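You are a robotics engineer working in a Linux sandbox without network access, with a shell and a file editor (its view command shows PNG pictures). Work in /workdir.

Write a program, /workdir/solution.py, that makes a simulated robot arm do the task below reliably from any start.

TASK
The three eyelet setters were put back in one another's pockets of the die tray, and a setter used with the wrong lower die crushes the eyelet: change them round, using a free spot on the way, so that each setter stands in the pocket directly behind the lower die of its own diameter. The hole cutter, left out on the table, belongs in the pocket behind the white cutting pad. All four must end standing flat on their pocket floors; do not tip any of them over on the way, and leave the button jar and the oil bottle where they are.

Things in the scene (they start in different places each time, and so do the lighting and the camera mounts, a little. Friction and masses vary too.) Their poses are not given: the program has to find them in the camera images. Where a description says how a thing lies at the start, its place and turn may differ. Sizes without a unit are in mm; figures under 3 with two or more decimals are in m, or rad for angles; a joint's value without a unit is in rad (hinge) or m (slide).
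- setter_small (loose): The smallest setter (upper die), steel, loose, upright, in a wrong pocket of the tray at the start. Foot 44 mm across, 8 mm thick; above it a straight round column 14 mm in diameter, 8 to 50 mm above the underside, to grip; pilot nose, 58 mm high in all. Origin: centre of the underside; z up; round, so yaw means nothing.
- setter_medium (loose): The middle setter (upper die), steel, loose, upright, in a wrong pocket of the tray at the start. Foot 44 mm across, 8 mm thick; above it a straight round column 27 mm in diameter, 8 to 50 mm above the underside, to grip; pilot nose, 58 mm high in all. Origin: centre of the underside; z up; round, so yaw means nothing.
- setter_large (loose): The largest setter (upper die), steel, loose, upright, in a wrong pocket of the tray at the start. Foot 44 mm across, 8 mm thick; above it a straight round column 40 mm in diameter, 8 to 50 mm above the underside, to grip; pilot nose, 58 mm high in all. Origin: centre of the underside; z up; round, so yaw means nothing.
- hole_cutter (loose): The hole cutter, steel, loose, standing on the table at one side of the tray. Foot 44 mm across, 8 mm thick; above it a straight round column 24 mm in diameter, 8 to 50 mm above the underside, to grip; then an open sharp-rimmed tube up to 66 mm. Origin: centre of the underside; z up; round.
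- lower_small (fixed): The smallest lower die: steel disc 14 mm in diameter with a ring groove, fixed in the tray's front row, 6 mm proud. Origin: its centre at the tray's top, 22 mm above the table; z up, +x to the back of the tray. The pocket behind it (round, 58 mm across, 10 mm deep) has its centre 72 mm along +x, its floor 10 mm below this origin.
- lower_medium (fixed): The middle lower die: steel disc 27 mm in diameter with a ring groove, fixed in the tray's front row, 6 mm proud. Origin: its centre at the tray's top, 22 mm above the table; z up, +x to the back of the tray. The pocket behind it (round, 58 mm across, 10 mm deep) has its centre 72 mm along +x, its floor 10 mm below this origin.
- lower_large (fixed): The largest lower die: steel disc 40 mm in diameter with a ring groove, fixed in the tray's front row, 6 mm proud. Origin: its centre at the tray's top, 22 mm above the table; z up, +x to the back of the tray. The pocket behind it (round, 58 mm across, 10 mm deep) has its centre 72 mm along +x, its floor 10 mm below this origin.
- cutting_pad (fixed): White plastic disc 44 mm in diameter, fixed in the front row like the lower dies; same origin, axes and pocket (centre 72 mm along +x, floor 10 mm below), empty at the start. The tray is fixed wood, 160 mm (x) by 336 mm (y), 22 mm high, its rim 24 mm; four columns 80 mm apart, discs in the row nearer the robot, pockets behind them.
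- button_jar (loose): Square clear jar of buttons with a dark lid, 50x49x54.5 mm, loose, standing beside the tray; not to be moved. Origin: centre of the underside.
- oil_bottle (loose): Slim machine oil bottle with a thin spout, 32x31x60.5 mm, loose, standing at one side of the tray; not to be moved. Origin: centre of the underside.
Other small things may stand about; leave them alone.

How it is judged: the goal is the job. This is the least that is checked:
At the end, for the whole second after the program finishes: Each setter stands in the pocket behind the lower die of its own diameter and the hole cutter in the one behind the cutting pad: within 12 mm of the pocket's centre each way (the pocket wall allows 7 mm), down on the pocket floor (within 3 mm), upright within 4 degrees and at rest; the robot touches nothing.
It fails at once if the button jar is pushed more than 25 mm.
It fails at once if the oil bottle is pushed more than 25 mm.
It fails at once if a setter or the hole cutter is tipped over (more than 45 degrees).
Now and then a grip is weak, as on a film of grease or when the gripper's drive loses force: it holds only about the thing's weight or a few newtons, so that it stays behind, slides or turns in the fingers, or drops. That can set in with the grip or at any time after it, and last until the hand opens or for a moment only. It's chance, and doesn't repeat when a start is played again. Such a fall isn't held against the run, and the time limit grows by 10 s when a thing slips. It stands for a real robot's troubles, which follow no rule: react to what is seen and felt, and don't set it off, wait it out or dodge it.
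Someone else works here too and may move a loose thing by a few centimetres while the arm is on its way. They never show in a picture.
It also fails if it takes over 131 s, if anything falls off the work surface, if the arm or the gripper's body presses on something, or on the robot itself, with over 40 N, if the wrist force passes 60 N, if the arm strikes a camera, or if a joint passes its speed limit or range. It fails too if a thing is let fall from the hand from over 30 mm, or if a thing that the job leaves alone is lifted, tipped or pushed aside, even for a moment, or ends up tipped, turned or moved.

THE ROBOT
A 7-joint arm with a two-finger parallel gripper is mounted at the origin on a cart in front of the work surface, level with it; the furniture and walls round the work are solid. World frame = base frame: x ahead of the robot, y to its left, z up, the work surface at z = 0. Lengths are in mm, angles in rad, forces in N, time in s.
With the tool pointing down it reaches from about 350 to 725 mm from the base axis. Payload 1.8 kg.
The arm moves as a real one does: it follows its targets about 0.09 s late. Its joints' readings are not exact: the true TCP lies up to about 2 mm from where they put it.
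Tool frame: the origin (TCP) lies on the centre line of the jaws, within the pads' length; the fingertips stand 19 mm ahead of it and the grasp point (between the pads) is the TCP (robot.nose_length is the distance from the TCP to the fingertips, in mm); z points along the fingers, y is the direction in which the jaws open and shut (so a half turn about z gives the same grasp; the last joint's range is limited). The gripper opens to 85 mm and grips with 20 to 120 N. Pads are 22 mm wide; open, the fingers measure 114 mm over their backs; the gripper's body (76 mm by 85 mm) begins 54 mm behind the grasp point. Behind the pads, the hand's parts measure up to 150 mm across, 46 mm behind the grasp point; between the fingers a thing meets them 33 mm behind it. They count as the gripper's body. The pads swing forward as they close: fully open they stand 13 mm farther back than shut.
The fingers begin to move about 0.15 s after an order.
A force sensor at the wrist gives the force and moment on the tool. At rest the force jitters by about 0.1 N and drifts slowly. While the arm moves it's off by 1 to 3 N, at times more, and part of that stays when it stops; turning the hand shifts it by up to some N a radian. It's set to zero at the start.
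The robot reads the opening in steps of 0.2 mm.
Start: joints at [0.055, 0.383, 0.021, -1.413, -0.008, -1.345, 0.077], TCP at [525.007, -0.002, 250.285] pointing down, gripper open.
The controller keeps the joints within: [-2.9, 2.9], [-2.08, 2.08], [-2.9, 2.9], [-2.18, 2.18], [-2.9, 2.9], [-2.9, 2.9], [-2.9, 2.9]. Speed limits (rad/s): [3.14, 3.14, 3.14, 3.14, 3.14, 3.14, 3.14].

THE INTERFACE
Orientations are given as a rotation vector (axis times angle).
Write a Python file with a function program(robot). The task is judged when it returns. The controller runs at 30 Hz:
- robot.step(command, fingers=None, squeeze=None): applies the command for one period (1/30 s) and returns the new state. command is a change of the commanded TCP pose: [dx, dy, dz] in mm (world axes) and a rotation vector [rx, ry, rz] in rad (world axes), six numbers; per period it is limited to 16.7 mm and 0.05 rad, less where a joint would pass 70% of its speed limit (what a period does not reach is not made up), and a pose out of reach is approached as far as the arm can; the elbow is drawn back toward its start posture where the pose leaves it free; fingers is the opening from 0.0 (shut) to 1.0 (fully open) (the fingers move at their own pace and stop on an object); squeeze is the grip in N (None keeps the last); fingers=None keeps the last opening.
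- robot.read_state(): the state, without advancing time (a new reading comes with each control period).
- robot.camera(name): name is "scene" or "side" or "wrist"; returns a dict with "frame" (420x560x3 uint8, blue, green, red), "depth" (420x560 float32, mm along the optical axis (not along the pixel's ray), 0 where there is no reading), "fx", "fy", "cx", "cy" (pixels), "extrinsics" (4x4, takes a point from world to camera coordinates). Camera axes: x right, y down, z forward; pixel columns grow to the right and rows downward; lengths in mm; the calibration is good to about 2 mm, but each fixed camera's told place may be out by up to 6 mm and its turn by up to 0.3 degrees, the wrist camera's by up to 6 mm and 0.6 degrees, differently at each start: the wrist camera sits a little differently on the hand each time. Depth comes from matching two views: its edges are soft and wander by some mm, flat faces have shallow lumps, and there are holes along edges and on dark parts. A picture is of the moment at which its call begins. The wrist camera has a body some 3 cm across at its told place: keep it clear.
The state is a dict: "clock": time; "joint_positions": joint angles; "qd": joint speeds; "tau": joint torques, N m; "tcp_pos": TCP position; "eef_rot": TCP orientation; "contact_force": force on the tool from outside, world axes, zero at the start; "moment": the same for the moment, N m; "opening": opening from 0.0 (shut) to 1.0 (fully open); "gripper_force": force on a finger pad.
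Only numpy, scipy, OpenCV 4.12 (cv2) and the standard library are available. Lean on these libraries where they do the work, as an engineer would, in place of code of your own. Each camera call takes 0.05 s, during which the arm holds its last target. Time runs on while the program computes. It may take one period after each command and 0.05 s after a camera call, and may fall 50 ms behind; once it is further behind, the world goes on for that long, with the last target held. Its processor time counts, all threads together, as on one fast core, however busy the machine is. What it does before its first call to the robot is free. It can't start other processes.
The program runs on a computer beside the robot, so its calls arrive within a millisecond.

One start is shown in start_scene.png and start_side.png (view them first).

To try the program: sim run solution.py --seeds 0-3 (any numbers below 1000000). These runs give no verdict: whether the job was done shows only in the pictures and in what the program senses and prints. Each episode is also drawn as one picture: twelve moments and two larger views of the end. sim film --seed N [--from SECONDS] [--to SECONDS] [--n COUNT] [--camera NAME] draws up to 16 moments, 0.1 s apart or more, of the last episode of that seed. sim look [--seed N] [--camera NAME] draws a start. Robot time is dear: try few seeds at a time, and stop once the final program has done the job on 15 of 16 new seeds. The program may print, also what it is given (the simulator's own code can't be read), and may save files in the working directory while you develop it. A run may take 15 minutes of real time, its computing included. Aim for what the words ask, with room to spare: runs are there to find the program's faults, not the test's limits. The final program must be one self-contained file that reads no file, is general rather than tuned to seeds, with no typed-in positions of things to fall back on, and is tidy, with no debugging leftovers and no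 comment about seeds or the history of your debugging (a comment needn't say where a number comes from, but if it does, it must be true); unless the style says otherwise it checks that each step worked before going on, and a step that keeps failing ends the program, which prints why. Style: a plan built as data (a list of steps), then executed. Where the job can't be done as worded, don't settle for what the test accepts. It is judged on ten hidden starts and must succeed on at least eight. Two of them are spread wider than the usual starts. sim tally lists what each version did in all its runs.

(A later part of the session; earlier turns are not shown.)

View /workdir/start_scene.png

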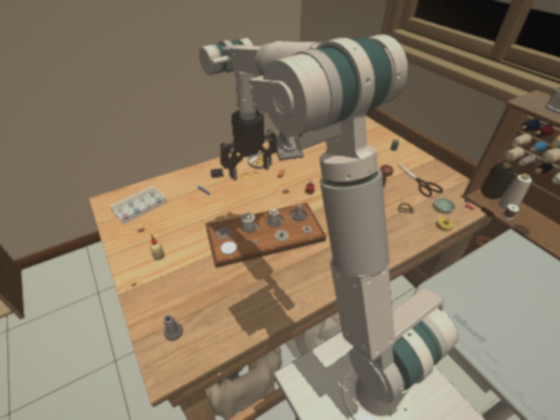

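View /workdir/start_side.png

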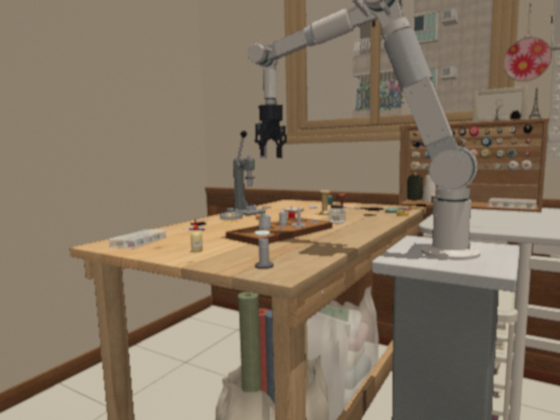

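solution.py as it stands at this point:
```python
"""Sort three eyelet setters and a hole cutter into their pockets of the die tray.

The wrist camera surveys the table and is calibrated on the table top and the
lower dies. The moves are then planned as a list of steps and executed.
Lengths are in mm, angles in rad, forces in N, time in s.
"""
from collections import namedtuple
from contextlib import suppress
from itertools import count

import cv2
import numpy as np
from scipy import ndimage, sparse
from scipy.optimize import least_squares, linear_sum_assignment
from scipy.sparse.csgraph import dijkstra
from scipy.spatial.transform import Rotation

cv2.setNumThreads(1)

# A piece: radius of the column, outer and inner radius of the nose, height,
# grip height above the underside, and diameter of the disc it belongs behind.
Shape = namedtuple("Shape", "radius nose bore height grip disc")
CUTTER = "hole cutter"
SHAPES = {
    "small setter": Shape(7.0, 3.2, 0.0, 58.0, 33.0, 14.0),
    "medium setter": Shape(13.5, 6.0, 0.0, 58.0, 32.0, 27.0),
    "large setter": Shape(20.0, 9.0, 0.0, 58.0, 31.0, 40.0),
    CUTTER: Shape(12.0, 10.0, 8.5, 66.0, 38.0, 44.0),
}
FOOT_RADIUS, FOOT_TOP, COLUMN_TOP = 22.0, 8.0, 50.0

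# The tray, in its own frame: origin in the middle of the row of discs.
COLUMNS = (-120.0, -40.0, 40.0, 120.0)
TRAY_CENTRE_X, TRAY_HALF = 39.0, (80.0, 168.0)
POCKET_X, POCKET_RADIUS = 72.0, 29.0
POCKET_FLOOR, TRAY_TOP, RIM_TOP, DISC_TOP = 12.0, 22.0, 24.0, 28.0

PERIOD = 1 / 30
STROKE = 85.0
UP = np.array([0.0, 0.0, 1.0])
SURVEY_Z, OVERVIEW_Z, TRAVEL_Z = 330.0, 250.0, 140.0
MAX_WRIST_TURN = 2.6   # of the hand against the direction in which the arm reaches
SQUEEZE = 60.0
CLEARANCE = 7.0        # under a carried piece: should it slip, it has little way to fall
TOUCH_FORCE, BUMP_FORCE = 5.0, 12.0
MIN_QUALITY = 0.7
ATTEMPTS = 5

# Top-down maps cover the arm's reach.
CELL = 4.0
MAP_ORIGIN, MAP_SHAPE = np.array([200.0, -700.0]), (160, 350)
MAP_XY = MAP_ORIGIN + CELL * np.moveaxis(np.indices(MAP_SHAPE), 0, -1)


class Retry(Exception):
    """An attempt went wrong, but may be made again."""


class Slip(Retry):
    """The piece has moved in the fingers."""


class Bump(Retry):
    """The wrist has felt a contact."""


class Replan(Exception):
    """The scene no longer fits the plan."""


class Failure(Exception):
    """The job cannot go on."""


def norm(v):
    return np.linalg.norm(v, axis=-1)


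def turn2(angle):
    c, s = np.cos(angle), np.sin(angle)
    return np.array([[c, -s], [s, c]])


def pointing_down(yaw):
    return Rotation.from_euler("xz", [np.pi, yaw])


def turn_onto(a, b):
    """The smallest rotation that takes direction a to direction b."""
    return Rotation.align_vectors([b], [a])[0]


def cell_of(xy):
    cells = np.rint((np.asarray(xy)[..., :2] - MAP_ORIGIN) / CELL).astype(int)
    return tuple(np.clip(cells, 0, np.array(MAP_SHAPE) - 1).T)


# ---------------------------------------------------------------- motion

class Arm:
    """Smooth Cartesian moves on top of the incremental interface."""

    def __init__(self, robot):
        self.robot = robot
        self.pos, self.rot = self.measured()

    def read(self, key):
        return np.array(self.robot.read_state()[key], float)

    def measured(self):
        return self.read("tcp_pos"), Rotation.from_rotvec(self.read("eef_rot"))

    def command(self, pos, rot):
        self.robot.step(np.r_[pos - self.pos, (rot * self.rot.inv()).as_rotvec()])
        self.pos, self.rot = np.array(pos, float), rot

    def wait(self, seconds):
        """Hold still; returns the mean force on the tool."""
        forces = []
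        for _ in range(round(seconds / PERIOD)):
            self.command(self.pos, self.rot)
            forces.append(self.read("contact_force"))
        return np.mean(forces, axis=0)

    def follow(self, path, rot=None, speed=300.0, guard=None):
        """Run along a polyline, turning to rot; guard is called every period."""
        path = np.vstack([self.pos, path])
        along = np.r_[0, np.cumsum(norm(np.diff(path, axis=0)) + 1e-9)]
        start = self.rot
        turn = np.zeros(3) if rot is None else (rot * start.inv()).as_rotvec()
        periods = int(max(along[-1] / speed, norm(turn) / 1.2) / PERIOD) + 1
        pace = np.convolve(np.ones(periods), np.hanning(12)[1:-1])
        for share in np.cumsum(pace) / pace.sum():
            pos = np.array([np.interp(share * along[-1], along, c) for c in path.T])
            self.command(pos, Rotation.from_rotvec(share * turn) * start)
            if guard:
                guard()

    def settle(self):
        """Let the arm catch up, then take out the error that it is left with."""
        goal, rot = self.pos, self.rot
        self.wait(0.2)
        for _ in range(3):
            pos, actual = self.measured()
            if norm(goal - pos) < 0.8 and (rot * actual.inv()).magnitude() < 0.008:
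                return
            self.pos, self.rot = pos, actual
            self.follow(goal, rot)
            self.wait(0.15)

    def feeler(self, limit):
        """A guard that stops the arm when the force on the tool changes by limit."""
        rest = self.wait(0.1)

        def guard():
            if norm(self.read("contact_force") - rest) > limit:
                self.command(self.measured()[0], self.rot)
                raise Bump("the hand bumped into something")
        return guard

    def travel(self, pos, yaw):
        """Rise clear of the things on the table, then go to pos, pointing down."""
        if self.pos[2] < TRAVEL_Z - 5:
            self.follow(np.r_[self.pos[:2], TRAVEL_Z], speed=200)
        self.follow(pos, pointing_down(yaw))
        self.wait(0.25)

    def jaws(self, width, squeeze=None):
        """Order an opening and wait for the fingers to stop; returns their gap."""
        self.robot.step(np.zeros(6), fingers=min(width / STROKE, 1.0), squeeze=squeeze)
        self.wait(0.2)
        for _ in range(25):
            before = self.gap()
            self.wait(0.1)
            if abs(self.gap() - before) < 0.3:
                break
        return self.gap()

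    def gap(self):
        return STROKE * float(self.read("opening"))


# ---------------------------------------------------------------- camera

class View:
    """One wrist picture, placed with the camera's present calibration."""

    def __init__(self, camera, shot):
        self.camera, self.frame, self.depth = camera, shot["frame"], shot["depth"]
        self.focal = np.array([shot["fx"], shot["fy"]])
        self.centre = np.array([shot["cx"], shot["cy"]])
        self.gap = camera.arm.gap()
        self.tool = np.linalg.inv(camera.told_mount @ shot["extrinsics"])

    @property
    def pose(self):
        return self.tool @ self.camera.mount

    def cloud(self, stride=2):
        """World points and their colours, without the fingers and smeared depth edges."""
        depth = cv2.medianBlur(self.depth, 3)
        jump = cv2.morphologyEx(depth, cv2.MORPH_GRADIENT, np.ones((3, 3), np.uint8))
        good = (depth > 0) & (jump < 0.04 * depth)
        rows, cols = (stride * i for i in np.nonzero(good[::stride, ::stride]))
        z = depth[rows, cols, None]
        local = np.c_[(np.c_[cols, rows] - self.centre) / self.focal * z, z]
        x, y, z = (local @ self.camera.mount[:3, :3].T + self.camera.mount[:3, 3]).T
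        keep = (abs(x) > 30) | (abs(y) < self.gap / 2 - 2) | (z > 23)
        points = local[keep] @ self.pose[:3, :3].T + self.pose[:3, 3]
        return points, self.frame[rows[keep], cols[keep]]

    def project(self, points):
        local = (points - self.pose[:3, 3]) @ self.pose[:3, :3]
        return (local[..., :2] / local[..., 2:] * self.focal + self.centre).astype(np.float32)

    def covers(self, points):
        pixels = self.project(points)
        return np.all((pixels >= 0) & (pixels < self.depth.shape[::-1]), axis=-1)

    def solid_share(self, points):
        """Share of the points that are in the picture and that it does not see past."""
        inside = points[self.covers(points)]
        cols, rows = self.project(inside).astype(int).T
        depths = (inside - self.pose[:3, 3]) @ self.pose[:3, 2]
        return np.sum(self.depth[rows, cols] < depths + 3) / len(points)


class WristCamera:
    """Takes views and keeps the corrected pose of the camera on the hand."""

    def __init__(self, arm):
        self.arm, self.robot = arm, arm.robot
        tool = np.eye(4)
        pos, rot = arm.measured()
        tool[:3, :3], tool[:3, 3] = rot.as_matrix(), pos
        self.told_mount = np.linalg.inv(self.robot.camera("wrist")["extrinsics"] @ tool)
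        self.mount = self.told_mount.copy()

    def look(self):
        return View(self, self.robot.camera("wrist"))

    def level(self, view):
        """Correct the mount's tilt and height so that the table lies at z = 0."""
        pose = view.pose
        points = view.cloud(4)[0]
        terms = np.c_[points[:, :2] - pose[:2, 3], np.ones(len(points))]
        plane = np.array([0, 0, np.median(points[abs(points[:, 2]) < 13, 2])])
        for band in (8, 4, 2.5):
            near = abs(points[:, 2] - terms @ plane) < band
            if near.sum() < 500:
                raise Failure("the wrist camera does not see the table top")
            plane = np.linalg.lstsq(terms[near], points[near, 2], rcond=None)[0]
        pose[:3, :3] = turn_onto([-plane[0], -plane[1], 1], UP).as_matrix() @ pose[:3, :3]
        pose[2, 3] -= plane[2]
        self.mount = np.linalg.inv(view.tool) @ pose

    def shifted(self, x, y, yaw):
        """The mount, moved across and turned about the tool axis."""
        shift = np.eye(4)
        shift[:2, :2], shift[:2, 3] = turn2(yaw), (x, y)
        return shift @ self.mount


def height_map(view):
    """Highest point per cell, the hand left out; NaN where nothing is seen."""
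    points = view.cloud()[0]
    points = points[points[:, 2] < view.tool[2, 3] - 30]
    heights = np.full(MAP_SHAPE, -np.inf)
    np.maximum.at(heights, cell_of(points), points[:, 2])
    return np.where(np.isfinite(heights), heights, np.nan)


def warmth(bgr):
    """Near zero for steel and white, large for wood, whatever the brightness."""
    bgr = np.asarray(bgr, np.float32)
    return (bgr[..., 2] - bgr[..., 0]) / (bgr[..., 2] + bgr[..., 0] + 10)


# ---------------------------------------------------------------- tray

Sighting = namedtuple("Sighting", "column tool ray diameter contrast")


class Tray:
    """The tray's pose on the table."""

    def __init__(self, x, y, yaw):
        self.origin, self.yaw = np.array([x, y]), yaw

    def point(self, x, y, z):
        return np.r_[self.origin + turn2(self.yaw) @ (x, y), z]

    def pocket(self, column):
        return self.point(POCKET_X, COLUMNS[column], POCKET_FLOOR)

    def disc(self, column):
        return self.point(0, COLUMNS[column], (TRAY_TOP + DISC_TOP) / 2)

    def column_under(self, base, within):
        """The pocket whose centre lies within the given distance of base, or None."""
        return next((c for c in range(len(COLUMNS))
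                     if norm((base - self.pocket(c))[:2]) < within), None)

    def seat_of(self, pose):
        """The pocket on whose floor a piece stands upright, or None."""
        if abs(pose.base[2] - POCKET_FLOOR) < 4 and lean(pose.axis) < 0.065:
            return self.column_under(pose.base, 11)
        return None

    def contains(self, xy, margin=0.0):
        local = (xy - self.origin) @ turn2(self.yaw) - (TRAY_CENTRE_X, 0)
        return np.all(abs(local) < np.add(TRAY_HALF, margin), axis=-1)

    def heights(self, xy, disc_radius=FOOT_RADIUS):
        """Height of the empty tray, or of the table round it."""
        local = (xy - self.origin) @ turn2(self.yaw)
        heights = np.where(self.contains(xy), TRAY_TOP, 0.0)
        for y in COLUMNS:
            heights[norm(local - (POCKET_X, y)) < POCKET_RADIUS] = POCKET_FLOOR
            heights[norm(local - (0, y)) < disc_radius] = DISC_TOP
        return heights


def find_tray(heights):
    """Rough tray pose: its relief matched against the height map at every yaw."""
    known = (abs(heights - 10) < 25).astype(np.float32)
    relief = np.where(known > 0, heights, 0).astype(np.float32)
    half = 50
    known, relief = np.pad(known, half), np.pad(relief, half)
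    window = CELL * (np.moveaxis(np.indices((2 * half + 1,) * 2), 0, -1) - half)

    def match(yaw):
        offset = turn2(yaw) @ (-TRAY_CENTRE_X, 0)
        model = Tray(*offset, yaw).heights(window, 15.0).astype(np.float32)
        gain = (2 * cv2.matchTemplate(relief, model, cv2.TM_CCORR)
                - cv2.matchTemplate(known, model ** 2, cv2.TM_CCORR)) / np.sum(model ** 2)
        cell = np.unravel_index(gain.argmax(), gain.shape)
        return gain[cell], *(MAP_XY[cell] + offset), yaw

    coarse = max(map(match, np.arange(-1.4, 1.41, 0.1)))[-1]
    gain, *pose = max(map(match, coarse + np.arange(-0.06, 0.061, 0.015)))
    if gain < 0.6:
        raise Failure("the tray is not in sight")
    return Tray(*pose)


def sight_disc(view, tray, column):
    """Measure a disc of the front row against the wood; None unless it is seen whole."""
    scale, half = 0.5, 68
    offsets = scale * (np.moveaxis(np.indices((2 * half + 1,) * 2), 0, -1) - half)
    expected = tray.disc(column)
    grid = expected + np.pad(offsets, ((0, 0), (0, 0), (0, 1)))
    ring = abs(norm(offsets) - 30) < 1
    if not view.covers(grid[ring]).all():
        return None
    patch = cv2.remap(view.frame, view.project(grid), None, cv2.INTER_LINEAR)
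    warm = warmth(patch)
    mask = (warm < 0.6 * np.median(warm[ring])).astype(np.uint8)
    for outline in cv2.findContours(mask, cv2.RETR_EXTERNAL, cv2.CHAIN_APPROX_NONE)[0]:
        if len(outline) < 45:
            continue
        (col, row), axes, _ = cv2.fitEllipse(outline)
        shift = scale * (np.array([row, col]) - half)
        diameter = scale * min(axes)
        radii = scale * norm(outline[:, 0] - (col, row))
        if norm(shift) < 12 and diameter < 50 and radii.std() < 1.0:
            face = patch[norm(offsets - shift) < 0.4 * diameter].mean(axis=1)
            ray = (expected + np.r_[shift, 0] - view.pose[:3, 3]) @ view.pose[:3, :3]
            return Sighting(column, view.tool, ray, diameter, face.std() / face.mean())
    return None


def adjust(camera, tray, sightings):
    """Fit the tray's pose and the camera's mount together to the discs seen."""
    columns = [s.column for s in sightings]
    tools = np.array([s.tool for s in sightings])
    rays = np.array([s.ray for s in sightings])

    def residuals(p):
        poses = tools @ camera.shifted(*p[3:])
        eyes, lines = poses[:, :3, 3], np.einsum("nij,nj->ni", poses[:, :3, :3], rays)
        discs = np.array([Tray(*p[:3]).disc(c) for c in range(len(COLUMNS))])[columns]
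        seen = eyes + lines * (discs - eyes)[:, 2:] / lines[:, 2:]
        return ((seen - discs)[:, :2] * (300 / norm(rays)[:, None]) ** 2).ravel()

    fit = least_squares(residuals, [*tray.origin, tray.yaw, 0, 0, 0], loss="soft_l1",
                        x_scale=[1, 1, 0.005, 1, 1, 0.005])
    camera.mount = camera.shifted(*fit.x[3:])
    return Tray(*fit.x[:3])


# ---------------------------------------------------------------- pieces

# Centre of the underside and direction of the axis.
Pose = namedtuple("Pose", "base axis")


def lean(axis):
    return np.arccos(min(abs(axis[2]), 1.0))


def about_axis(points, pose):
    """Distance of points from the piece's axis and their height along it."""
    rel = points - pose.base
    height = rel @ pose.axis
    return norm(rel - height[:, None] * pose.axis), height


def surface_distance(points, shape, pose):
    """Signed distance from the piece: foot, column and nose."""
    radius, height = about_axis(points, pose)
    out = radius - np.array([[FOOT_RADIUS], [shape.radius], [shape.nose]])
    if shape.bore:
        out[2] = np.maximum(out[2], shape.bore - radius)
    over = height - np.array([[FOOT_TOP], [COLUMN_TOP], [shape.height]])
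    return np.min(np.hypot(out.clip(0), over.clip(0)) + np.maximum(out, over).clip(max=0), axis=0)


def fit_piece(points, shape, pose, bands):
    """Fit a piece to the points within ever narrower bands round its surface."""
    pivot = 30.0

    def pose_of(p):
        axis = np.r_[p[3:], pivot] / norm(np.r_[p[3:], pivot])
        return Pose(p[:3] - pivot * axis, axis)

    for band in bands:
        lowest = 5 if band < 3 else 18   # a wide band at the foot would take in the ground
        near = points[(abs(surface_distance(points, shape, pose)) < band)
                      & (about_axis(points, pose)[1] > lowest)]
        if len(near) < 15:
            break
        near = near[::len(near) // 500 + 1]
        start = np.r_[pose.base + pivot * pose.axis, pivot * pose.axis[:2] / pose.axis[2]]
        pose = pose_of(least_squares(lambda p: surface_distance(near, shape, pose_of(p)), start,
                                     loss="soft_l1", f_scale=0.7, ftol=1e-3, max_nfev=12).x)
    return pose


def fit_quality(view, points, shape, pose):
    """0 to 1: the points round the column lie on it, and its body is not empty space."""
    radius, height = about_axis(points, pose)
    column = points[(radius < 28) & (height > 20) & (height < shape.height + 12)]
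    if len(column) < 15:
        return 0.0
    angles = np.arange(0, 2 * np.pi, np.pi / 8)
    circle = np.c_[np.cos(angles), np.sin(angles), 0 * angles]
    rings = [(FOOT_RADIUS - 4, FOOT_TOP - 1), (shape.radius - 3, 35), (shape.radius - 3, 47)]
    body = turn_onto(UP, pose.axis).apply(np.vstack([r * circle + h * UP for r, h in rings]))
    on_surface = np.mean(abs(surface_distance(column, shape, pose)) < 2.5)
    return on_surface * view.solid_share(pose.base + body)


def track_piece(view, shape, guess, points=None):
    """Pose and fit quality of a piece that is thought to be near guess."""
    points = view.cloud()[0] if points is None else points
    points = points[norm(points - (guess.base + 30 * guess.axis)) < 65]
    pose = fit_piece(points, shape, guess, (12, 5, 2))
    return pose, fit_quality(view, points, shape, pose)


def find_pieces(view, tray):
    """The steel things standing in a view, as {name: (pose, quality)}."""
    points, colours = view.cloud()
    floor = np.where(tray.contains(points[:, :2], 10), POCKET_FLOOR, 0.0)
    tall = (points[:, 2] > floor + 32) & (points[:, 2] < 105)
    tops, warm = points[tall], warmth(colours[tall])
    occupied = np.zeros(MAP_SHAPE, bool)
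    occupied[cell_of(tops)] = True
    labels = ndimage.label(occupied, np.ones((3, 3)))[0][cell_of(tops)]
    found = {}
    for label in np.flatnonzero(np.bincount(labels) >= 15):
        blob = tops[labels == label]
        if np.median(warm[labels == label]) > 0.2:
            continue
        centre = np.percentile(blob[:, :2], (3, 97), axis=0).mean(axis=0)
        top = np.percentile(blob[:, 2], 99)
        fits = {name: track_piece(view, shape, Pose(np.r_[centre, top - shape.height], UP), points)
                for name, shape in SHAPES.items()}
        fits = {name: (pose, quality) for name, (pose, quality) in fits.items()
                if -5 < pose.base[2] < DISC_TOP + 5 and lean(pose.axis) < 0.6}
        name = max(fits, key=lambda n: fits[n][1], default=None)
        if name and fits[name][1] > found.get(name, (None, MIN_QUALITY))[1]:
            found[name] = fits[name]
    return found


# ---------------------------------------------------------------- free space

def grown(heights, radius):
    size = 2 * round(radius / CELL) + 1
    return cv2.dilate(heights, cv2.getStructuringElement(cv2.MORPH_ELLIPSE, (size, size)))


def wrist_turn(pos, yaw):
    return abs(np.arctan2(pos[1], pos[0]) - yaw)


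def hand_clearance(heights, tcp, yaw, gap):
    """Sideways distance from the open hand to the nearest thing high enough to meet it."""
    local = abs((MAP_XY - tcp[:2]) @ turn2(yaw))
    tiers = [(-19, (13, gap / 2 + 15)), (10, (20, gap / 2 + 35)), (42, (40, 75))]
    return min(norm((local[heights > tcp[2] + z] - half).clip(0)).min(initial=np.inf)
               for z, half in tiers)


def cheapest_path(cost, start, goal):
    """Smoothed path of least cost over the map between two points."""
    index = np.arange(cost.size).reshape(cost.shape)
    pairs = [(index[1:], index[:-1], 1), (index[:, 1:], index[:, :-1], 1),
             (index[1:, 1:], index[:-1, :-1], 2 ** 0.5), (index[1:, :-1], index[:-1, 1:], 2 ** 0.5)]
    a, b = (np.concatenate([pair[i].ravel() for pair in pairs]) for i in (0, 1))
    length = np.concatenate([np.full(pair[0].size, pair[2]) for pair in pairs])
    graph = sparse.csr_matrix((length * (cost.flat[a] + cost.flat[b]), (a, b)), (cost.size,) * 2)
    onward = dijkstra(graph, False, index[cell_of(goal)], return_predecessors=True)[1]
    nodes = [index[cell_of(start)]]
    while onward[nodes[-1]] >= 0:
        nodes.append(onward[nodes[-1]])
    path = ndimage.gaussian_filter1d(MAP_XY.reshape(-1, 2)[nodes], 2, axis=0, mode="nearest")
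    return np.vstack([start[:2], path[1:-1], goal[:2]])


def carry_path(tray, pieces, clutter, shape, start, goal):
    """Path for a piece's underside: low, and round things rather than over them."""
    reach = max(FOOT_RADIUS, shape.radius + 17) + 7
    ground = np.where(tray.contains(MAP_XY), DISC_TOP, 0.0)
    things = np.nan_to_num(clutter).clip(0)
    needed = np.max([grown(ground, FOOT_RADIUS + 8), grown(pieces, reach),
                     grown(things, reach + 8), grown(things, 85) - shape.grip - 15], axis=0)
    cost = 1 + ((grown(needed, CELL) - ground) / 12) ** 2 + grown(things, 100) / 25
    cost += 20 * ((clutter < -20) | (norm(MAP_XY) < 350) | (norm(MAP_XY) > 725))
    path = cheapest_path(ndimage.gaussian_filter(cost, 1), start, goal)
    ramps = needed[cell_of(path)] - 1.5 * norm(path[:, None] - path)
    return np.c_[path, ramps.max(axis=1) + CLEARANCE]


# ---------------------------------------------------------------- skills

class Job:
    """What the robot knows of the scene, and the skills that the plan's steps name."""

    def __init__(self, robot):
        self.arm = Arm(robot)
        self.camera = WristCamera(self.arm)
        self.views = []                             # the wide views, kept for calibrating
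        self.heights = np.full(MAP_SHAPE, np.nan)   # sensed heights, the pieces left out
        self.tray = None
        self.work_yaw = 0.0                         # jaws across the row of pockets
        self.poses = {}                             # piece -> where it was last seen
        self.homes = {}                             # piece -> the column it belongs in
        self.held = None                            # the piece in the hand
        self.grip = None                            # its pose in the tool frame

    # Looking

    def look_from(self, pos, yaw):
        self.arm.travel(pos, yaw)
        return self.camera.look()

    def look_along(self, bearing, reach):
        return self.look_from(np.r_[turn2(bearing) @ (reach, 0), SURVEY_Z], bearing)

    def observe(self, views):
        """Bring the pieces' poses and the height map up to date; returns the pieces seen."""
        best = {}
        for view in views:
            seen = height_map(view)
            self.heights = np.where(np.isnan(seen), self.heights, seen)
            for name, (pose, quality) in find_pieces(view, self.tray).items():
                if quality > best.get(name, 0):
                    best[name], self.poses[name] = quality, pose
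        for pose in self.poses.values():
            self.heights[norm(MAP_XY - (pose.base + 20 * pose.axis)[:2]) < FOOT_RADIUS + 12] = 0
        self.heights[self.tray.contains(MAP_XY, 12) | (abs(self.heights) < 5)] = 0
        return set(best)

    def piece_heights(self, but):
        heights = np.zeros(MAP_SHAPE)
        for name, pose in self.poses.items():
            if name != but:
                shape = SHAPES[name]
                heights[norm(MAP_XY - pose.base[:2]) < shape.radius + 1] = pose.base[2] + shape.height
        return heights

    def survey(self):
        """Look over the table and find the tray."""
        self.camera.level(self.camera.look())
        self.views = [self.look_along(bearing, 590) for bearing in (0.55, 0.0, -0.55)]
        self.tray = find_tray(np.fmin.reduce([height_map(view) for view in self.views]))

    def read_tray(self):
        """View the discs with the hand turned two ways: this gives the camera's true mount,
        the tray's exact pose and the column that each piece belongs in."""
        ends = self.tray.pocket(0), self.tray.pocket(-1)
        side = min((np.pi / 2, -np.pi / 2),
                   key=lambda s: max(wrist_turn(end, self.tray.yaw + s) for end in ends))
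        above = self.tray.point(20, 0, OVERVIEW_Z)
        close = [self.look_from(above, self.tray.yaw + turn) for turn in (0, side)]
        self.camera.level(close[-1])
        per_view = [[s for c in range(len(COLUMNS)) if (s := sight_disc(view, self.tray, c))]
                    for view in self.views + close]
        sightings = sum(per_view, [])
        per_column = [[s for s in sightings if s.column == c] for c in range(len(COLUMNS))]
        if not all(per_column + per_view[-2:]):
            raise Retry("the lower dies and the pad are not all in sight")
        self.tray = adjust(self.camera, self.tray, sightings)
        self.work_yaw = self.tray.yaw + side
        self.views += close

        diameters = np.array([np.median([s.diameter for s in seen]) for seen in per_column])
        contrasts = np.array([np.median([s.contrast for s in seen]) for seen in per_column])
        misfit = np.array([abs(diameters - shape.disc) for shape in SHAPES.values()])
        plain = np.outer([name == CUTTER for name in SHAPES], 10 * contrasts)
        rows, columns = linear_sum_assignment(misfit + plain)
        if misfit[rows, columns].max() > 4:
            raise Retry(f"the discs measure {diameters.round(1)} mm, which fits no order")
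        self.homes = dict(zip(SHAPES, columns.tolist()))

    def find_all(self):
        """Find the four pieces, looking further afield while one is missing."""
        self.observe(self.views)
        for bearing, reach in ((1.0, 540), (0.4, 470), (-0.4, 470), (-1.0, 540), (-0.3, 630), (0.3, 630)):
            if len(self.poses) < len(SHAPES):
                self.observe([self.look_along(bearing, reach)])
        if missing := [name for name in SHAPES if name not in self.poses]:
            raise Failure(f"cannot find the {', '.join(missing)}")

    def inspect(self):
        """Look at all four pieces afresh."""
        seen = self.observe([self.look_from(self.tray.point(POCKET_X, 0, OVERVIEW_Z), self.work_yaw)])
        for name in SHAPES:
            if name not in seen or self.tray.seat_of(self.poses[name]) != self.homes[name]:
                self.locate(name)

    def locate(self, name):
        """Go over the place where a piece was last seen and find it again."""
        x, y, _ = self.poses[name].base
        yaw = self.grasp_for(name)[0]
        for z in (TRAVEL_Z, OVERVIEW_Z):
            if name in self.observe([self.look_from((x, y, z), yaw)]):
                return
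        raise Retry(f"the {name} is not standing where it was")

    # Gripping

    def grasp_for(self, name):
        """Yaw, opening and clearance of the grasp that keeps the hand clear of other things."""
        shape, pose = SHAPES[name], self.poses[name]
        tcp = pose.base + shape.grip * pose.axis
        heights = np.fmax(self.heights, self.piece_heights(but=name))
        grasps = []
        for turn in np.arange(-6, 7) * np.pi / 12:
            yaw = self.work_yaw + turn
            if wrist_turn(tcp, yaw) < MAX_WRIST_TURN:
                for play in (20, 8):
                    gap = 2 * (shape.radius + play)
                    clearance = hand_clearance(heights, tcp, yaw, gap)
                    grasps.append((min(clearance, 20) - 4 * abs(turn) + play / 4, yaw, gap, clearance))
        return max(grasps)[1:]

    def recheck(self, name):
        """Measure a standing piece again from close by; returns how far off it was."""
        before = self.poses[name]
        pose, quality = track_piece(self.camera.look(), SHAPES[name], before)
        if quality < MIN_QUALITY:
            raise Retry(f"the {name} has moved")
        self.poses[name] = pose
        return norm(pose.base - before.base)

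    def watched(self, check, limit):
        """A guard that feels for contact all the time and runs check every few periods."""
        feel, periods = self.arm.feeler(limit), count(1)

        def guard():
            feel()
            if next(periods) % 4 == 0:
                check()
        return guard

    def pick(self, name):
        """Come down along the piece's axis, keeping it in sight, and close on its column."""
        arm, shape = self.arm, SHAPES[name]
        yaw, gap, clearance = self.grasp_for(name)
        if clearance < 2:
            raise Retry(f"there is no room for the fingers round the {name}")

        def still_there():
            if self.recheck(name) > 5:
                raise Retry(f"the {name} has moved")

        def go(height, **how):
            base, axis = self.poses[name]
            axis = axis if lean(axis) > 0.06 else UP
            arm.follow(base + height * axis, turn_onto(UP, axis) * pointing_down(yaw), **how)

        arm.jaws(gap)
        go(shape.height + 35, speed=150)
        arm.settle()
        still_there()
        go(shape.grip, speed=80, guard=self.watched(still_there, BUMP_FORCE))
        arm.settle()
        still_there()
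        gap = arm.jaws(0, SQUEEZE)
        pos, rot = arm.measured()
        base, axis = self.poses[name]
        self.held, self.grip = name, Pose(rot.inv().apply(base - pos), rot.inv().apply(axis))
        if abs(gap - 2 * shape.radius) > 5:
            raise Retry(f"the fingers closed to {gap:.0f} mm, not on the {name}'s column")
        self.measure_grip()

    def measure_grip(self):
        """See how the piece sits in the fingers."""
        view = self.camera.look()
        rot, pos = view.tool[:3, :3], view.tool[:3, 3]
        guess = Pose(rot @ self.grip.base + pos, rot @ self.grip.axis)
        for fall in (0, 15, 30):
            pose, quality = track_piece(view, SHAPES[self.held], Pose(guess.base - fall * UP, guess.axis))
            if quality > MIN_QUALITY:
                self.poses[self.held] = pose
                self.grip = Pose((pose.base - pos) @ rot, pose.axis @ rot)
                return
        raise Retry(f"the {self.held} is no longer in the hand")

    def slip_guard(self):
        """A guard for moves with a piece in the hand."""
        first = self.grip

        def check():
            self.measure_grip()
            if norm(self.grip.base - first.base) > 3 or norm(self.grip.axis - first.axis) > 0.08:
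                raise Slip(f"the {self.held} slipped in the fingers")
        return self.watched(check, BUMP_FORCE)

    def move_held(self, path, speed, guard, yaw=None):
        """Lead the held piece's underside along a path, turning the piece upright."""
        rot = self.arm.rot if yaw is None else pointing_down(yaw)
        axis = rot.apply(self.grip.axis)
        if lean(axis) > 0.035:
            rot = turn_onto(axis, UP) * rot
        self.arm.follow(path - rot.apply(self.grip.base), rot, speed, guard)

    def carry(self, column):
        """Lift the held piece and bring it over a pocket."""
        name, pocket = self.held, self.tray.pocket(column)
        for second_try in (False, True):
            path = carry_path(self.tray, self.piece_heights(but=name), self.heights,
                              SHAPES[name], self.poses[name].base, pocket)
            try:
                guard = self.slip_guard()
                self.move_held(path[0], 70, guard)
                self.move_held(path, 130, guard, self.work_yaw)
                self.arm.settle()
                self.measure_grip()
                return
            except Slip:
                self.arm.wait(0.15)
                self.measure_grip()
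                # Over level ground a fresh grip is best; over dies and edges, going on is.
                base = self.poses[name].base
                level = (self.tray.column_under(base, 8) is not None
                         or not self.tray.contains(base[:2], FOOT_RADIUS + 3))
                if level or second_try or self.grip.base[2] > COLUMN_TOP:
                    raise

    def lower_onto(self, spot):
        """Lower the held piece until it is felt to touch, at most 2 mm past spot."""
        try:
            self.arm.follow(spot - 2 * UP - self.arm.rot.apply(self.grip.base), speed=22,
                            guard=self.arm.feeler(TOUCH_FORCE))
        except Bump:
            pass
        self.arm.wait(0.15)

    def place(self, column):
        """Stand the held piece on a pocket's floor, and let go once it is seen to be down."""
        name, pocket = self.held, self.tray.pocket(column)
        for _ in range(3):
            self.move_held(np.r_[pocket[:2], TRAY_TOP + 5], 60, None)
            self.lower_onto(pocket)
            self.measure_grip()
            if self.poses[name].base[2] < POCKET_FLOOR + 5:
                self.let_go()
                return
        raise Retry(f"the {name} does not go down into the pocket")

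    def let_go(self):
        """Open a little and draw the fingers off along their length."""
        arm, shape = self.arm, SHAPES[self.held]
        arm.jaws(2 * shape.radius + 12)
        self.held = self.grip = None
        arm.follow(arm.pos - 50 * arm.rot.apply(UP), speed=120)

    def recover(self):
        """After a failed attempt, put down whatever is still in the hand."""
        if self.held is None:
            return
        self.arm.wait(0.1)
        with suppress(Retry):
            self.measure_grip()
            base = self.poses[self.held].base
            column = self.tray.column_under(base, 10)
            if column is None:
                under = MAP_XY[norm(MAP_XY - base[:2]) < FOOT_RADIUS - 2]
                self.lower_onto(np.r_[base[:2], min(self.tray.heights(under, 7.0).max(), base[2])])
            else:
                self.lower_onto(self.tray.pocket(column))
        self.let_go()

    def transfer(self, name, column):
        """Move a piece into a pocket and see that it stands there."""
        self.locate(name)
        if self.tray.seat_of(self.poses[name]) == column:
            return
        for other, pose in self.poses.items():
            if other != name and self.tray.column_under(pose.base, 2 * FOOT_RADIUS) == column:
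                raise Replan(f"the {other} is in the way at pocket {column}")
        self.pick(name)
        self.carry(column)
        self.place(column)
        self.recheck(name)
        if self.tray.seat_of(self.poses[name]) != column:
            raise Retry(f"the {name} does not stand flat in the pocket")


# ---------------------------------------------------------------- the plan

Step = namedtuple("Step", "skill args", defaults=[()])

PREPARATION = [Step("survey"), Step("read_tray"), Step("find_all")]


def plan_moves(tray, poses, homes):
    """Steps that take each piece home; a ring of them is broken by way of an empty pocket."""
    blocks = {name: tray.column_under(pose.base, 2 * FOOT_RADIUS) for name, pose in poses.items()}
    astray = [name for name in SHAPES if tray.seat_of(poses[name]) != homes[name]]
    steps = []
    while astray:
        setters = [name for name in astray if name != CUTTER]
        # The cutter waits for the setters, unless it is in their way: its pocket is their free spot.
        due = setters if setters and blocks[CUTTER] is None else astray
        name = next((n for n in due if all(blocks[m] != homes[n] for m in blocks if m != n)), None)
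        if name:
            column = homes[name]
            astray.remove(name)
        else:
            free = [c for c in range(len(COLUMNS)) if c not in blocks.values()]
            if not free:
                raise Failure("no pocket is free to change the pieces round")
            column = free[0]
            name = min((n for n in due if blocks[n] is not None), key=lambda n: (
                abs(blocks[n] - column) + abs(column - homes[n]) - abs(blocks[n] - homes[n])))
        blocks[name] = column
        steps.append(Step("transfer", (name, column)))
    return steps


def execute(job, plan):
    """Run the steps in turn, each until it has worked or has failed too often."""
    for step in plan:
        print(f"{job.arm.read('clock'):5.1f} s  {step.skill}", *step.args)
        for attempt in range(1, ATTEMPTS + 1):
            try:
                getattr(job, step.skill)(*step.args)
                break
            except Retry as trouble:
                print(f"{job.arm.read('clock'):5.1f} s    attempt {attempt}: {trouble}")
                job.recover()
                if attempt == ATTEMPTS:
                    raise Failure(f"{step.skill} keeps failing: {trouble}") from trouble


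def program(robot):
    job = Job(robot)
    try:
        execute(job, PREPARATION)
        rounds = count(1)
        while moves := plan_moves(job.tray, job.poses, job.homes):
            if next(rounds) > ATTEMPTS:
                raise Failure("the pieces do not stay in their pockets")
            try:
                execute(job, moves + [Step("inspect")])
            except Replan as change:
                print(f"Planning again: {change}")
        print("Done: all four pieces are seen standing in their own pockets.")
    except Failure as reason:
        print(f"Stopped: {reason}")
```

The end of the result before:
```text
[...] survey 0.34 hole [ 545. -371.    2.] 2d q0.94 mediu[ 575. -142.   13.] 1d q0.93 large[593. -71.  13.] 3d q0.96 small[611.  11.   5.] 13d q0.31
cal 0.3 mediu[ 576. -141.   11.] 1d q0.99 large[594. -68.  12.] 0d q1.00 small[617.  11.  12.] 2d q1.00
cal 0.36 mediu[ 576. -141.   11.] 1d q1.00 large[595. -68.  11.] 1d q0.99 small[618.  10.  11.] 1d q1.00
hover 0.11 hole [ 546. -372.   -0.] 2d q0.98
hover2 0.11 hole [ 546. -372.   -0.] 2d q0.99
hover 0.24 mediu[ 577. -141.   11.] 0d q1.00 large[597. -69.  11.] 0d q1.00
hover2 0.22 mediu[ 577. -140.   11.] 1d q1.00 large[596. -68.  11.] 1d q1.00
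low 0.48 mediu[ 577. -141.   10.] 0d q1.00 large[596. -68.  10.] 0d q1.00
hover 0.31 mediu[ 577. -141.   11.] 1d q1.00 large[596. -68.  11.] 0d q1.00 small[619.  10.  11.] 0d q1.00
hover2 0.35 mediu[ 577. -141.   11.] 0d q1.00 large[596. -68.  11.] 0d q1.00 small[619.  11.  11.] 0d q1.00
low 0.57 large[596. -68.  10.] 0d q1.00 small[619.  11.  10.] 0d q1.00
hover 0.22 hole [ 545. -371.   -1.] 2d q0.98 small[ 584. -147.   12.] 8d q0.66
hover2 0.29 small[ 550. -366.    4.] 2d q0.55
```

```bash
cd /workdir; python3 - <<'E'
s=open('solution.py').read()
def rep(a,b):
    global s
    assert a in s,a
    s=s.replace(a,b)
rep('''        if np.median(warm[labels == label]) > 0.2:
            continue
''','''        if np.median(warm[labels == label]) > 0.2 or not view.covers(blob, margin=3).all():
            continue
''')
rep('''        fits = {name: (pose, quality) for name, (pose, quality) in fits.items()
                if -5 < pose.base[2] < DISC_TOP + 5 and lean(pose.axis) < 0.6}''','''        support = DISC_TOP if tray.contains(centre, FOOT_RADIUS) else 0.0
        fits = {name: (pose, quality) for name, (pose, quality) in fits.items()
                if -5 < pose.base[2] < support + 5 and lean(pose.axis) < 0.6}''')
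rep("(None, MIN_QUALITY)","(None, NAMING_QUALITY)")
rep("MIN_QUALITY = 0.7\n","TRACKING_QUALITY, NAMING_QUALITY = 0.7, 0.8\n")
s=s.replace("MIN_QUALITY","TRACKING_QUALITY")
rep("def covers(self, points):","def covers(self, points, margin=0):")
rep("(pixels >= 0) & (pixels < self","(pixels >= margin) & (pixels + margin < self")
open('solution.py','w').write(s)
E
cat > wrap.py <<'E'

import pickle
np.set_printoptions(precision=1,suppress=True,linewidth=200)
_Q=[];_J=[];_L=[]
_tp=track_piece
def track_piece(view,shape,guess,points=None):
    p,q=_tp(view,shape,guess,points)
    if points is None: _Q.append(q)
    return p,q
def _w(n):
    f=getattr(Job,n)
    def g(self,*a):
        _J[:]=[self];_Q.clear();h=self.held
        try: return f(self,*a)
        finally:
            h=self.held or h or (a[0] if a and isinstance(a[0],str) else None)
            m=f"        {self.arm.read('clock'):.1f} {n}"
            if _Q: m+=f" q{min(_Q):.2f}"
            if h:
                p=self.poses[h];c=self.tray.column_under(p.base,20)
                m+=f" at {p.base if c is None else (c,p.base-self.tray.pocket(c))} lean {np.degrees(lean(p.axis)):.1f}"
            if self.grip: m+=f" grip {self.grip.base} {np.degrees(self.grip.axis[:2])} gap {self.arm.gap():.1f} gf {self.arm.read('gripper_force'):.0f} F {self.arm.read('contact_force')}"
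            if n=='find_all': m+=f" tray {self.tray.origin} {self.tray.yaw:.2f} cam {(self.camera.mount-self.camera.told_mount)[:3,3]} {list(self.homes.values())} cutter {self.poses.get(CUTTER,[0])[0]}"
            if n=='inspect': m+=str([self.poses[k].base-self.tray.pocket(self.homes[k]) for k in SHAPES])
            print(m.replace('array',''))
    setattr(Job,n,g)
for n in 'find_all pick carry place recover inspect'.split(): _w(n)
_look=WristCamera.look
def look(self):
    v=_look(self);_L.append((float(self.arm.read('clock')),v));return v
WristCamera.look=look
_program=program
def program(robot):
    try: _program(robot)
    finally:
        k=int(_L[0][1].frame.sum())%100000;print('log',k);c=_L[0][1].camera
        cv2.imwrite(f'data/end{k}.png',_L[-1][1].frame)
        pickle.dump((c.mount,_J and vars(_J[0].tray),[(t,dict(frame=v.frame,depth=v.depth.astype('f2'),focal=v.focal,centre=v.centre,gap=v.gap,tool=v.tool)) for t,v in _L]),open(f'data/r{k}.pkl','wb'))
E
rm data/p*.pkl; df -h . | tail -1; cat solution.py wrap.py > dev.py; time sim run dev.py --seeds 0-1
```

```text
/dev/vda        252G  1.8G   80G   3% /
seed 0: stopped at 85.02 s: the program stopped with an error, or used up its computing time (85.02 s, 2.52 s of it while the program computed)
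  peaks (forces smoothed over 0.04 s; joint_speed as a share of its limit): {'wrist_N': 3.62, 'joint_speed': 0.37}
  printed:
    Traceback (most recent call last):
      File "/workdir/dev.py", line 925, in program
        pickle.dump((c.mount,_J and vars(_J[0].tray),[(t,dict(frame=v.frame,depth=v.depth.astype('f2'),focal=v.focal,centre=v.centre,gap=v.gap,tool=v.tool)) for t,v in _L]),open(f'data/r{k}.pkl','wb'))
        ~~~~~~~~~~~^^^^^^^^^^^^^^^^^^^^^^^^^^^^^^^^^^^^^^^^^^^^^^^^^^^^^^^^^^^^^^^^^^^^^^^^^^^^^^^^^^^^^^^^^^^^^^^^^^^^^^^^^^^^^^^^^^^^^^^^^^^^^^^^^^^^^^^^^^^^^^^^^^^^^^^^^^^^^^^^^^^^^^^^^^^^^^^^^^^^^^
    OSError: [Errno 27] File too large
      0.1 s  survey
      5.4 s  read_tray
      8.8 s  find_all
            9.8 find_all tray [513.4 -84.1] -0.29 cam [ 2.7 -0.3  5.8] [2, 3, 1, 0] cutter [ 547.  -371.6    1.4]
      9.8 s  transfer medium setter 0
            16.6 pick q1.00 at (1, ([ 6.7,  1.8, -1.9])) lean 0.8 grip [-0.4  1.4 32.1] [-0.5 -0.7] gap 24.6 gf 60 F [-0.6 -0.  -0.3]
            20.8 carry q1.00 at (0, ([ 0.6,  0.8, 22.9])) lean 0.1 grip [-0.7  0.7 32. ] [-0.2  0. ] gap 24.6 gf 59 F [-0.6 -0.  -2.6]
            23.7 place q1.00 at (0, ([ 0.7,  0.9, -1.7])) lean 0.5
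     23.8 s  transfer large setter 1
            30.1 pick q1.00 at (2, ([ 2.3, -2.1, -2. ])) lean 0.2 grip [ 0.   0.7 31.5] [-0.1  0.1] gap 37.7 gf 62 F [-1.  -0.1  3.4]
            34.1 carry q1.00 at (1, ([ 1.6,  2.6, 24.3])) lean 0.4 grip [ 0.1  0.9 31.5] [-0.1 -0.2] gap 37.7 gf 61 F [-0.5 -0.4 -2.8]
            37.2 place q1.00 at (1, ([ 0.3,  1.9, -0.9])) lean 0.4
     37.2 s  transfer small setter 2
            44.1 pick q0.99 at (3, ([ 3.3, -0.3, -1.5])) lean 0.2 grip [-0.8  0.8 33.8] [ 0.  -0.1] gap 11.5 gf 59 F [-0.6 -0.4  1.7]
            48.2 carry q1.00 at (2, ([ 0.3, -0.8, 24.1])) lean 0.2 grip [-0.7  0.4 33.9] [-0.  0.] gap 11.5 gf 58 F [-0.4 -0.2 -1.4]
            51.2 place q1.00 at (2, ([-0.2, -0.7, -0.8])) lean 0.3
     51.2 s  transfer medium setter 3
            58.9 pick q1.00 at (0, ([ 1.1,  0.8, -1.8])) lean 0.3 grip [-0.3  0.7 32.6] [-0.2  0.2] gap 24.6 gf 60 F [-0.7  0.5  3. ]
            64.8 carry q1.00 at (3, ([-0.1, -0.5, 22.9])) lean 0.5 grip [-0.3  1.  32.7] [-0.3 -0.3] gap 24.6 gf 59 F [-0.5 -0.  -2.3]
            67.8 place q1.00 at (3, ([-0.3, -0.1, -1.8])) lean 0.2
     67.9 s  transfer hole cutter 0
            75.3 pick q0.99 at [ 546.1 -372.1   -1.2] lean 1.5 grip [-0.5  1.  38.9] [ 1.4 -0.3] gap 21.7 gf 59 F [-0.7  0.2  1.4]
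            80.1 carry q1.00 at (0, ([ 0.3,  0.5, 23.1])) lean 1.7 grip [-0.7  1.3 38.8] [ 1.5 -0.7] gap 21.7 gf 59 F [-0.5 -0.2 -1.5]
            83.0 place q1.00 at (0, ([-0.8, -0.2, -1.1])) lean 1.6
     83.1 s  inspect
            85.0 inspect[([ 0.4, -0.7, -0.6]), ([-0.5, -1.5, -0.3]), ([-0.5,  2.1, -0.6]), ([-0.1,  0.6, -1.8])]
    Done: all four pieces are seen standing in their own pockets.
    log 88678
seed 1: stopped at 90.56 s: the program stopped with an error, or used up its computing time (90.56 s, 2.77 s of it while the program computed)
  peaks (forces smoothed over 0.04 s; joint_speed as a share of its limit): {'wrist_N': 6.84, 'joint_speed': 0.37}
  printed:
    Traceback (most recent call last):
      File "/workdir/dev.py", line 925, in program
        pickle.dump((c.mount,_J and vars(_J[0].tray),[(t,dict(frame=v.frame,depth=v.depth.astype('f2'),focal=v.focal,centre=v.centre,gap=v.gap,tool=v.tool)) for t,v in _L]),open(f'data/r{k}.pkl','wb'))
        ~~~~~~~~~~~^^^^^^^^^^^^^^^^^^^^^^^^^^^^^^^^^^^^^^^^^^^^^^^^^^^^^^^^^^^^^^^^^^^^^^^^^^^^^^^^^^^^^^^^^^^^^^^^^^^^^^^^^^^^^^^^^^^^^^^^^^^^^^^^^^^^^^^^^^^^^^^^^^^^^^^^^^^^^^^^^^^^^^^^^^^^^^^^^^^^^^
    OSError: [Errno 27] File too large
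      0.1 s  survey
      5.4 s  read_tray
      8.8 s  find_all
            9.6 find_all tray [471.8 -83.4] 0.27 cam [ 2.9  4.2 -0.1] [0, 2, 1, 3] cutter [425.9 371.1   1.2]
      9.6 s  transfer small setter 3
            17.4 pick q1.00 at (2, ([-0.2,  4.2,  1.3])) lean 0.2 grip [ 0.1 -0.4 33.1] [ 0.2 -0. ] gap 11.5 gf 59 F [-0.7  0.2  0.8]
            20.0 carry q1.00 at (3, ([-0.2,  0.4, 23.6])) lean 0.5 grip [-0.1 -0.2 33. ] [ 0.5 -0.2] gap 11.5 gf 58 F [-0.4 -0.  -1.5]
            22.8 place q1.00 at (3, ([ 0.4, -0.3,  1.5])) lean 0.7
     22.9 s  transfer medium setter 2
            29.6 pick q1.00 at (1, ([ 0.8, -1.4,  1.6])) lean 0.7 grip [-1.2 -0.1 31.7] [ 0.6 -0.4] gap 24.6 gf 60 F [-0.2  0.4  3.4]
            30.5 carry q1.00 at (1, ([-0.3, -1.6, 12.5])) lean 1.0 grip [-1.2 -0.2 35.4] [ 0.2 -0.8] gap 24.4 gf 61 F [-0.1  0.4 -2. ]
     30.5 s    attempt 1: the medium setter slipped in the fingers
            33.0 recover q1.00 at (1, ([ 0.3, -1.8, 13.1])) lean 0.4
            38.6 pick q1.00 at (1, ([ 0.5, -1.8,  1.6])) lean 0.7 grip [ 0.  -0.2 31.6] [ 0.3 -0.5] gap 24.6 gf 60 F [-0.2 -0.1  3.1]
            41.2 carry q1.00 at (2, ([-0. , -0.1, 23. ])) lean 0.9 grip [-0.2 -0.3 31.6] [ 0.8 -0.3] gap 24.6 gf 59 F [ 0.  -0.  -1.7]
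            44.1 place q1.00 at (2, ([0. , 0. , 1.6])) lean 0.8
     44.1 s  transfer large setter 1
            49.9 pick q1.00 at (0, ([ 1.7, -3. ,  1.7])) lean 0.1 grip [ 0.2 -0.6 30.8] [0.1 0. ] gap 37.5 gf 62 F [-0.6 -0.1  5. ]
            53.9 carry q1.00 at (1, ([-1. , -1.2, 22.9])) lean 0.1 grip [ 0.2 -0.6 30.9] [0.1 0. ] gap 37.5 gf 62 F [-0.5 -0.2 -3.5]
            56.8 place q1.00 at (1, ([ 0.5, -0.9,  1.6])) lean 0.1
     56.8 s  transfer small setter 0
            62.8 pick q1.00 at (3, ([ 0.1, -0.8,  1.4])) lean 0.4 grip [-0.2 -0.2 32.5] [ 0.4 -0.1] gap 11.5 gf 59 F [-0.  -0.1  1.8]
            67.7 carry q1.00 at (0, ([-0.1, -0.1, 22.8])) lean 0.8 grip [-0.5 -0.3 32.5] [0.7 0. ] gap 11.5 gf 58 F [-0.2  0.1 -1.2]
            70.5 place q1.00 at (0, ([ 0. , -0.3,  1.6])) lean 0.6
     70.6 s  transfer hole cutter 3
            77.6 pick q0.99 at [427.2 371.5   1.9] lean 2.5 grip [-0.5 -0.1 37.4] [ 2.4 -0.4] gap 21.7 gf 59 F [0.  0.2 1.2]
            82.9 carry q1.00 at (3, ([-0.5, -0.2, 23.3])) lean 0.4 grip [-0.8 -0.3 37.2] [2.9 0. ] gap 21.7 gf 59 F [-0.2  0.3 -1.1]
            85.7 place q1.00 at (3, ([ 0.8, -0.3,  2.6])) lean 0.5
     85.8 s  inspect
            90.6 inspect[([-0.3, -0.7,  0.9]), ([-0.2, -1.1,  0.9]), ([ 0. , -0.7,  1.2]), ([1.3, 0.8, 1.4])]
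    Done: all four pieces are seen standing in their own pockets.
    log 23486
seed 0 drawn, picture: /workdir/pics/film_7_0.png
seed 1 drawn, picture: /workdir/pics/film_7_1.png
2 run

real	5m47.365s
user	0m0.051s
sys	0m0.011s
```

View /workdir/pics/film_7_1.png

```bash
cd /workdir; ls -l data; wc -l solution.py
```

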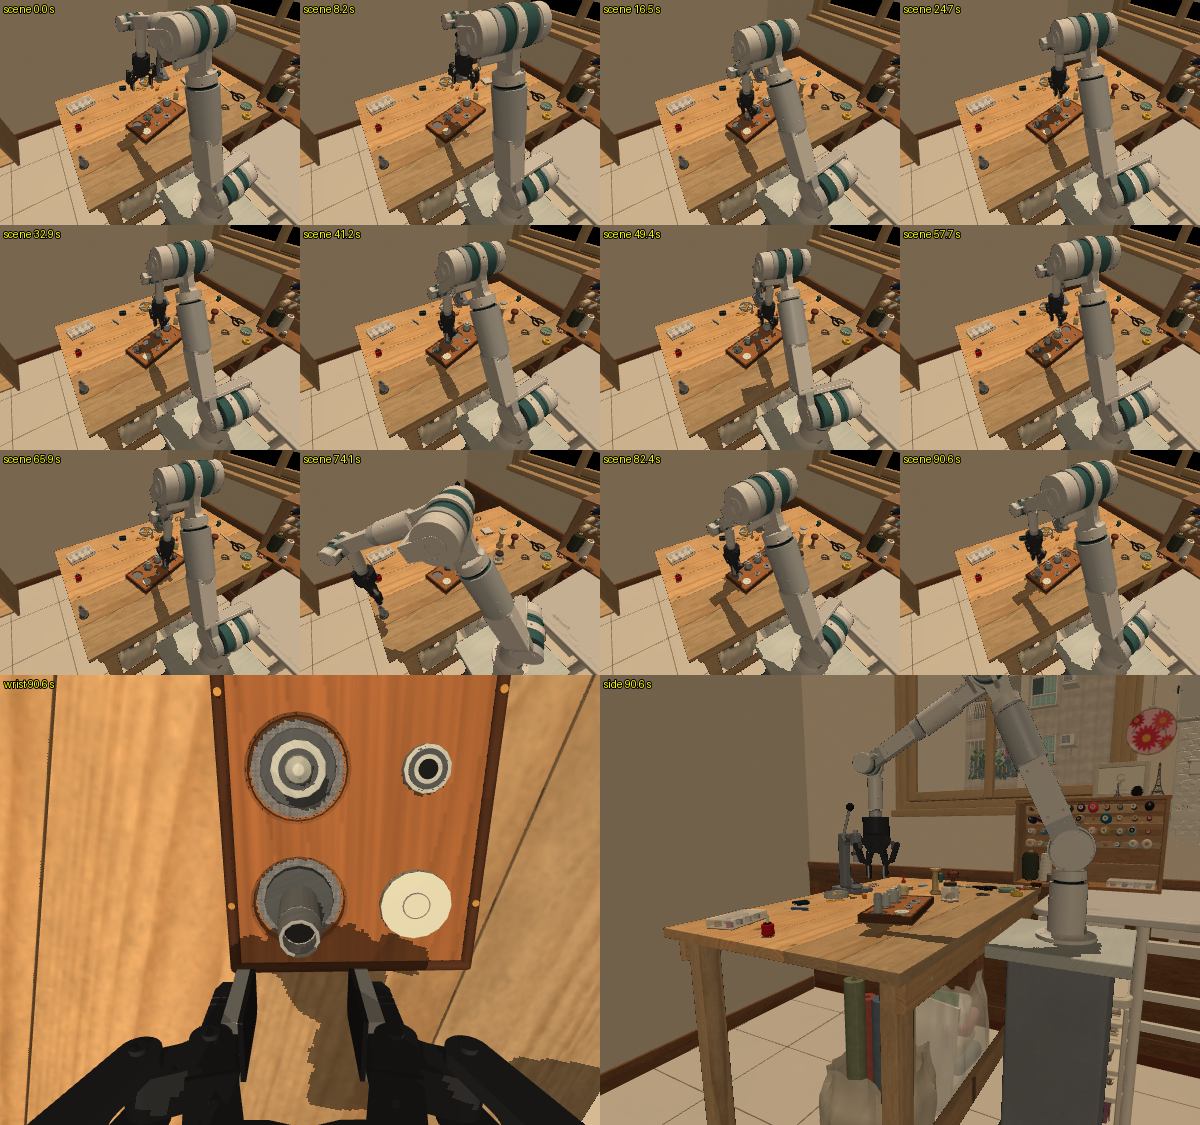

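```text
total 188096
-rw-r--r-- 1 agent agent   353758 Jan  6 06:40 end23486.png
-rw-r--r-- 1 agent agent   375911 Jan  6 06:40 end88678.png
-rw-r--r-- 1 agent agent 26356564 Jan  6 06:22 q73088678.pkl
-rw-r--r-- 1 agent agent 31298284 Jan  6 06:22 q84323486.pkl
-rw-r--r-- 1 agent agent 67108864 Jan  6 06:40 r23486.pkl
-rw-r--r-- 1 agent agent 67108864 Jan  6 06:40 r88678.pkl
887 solution.py
```

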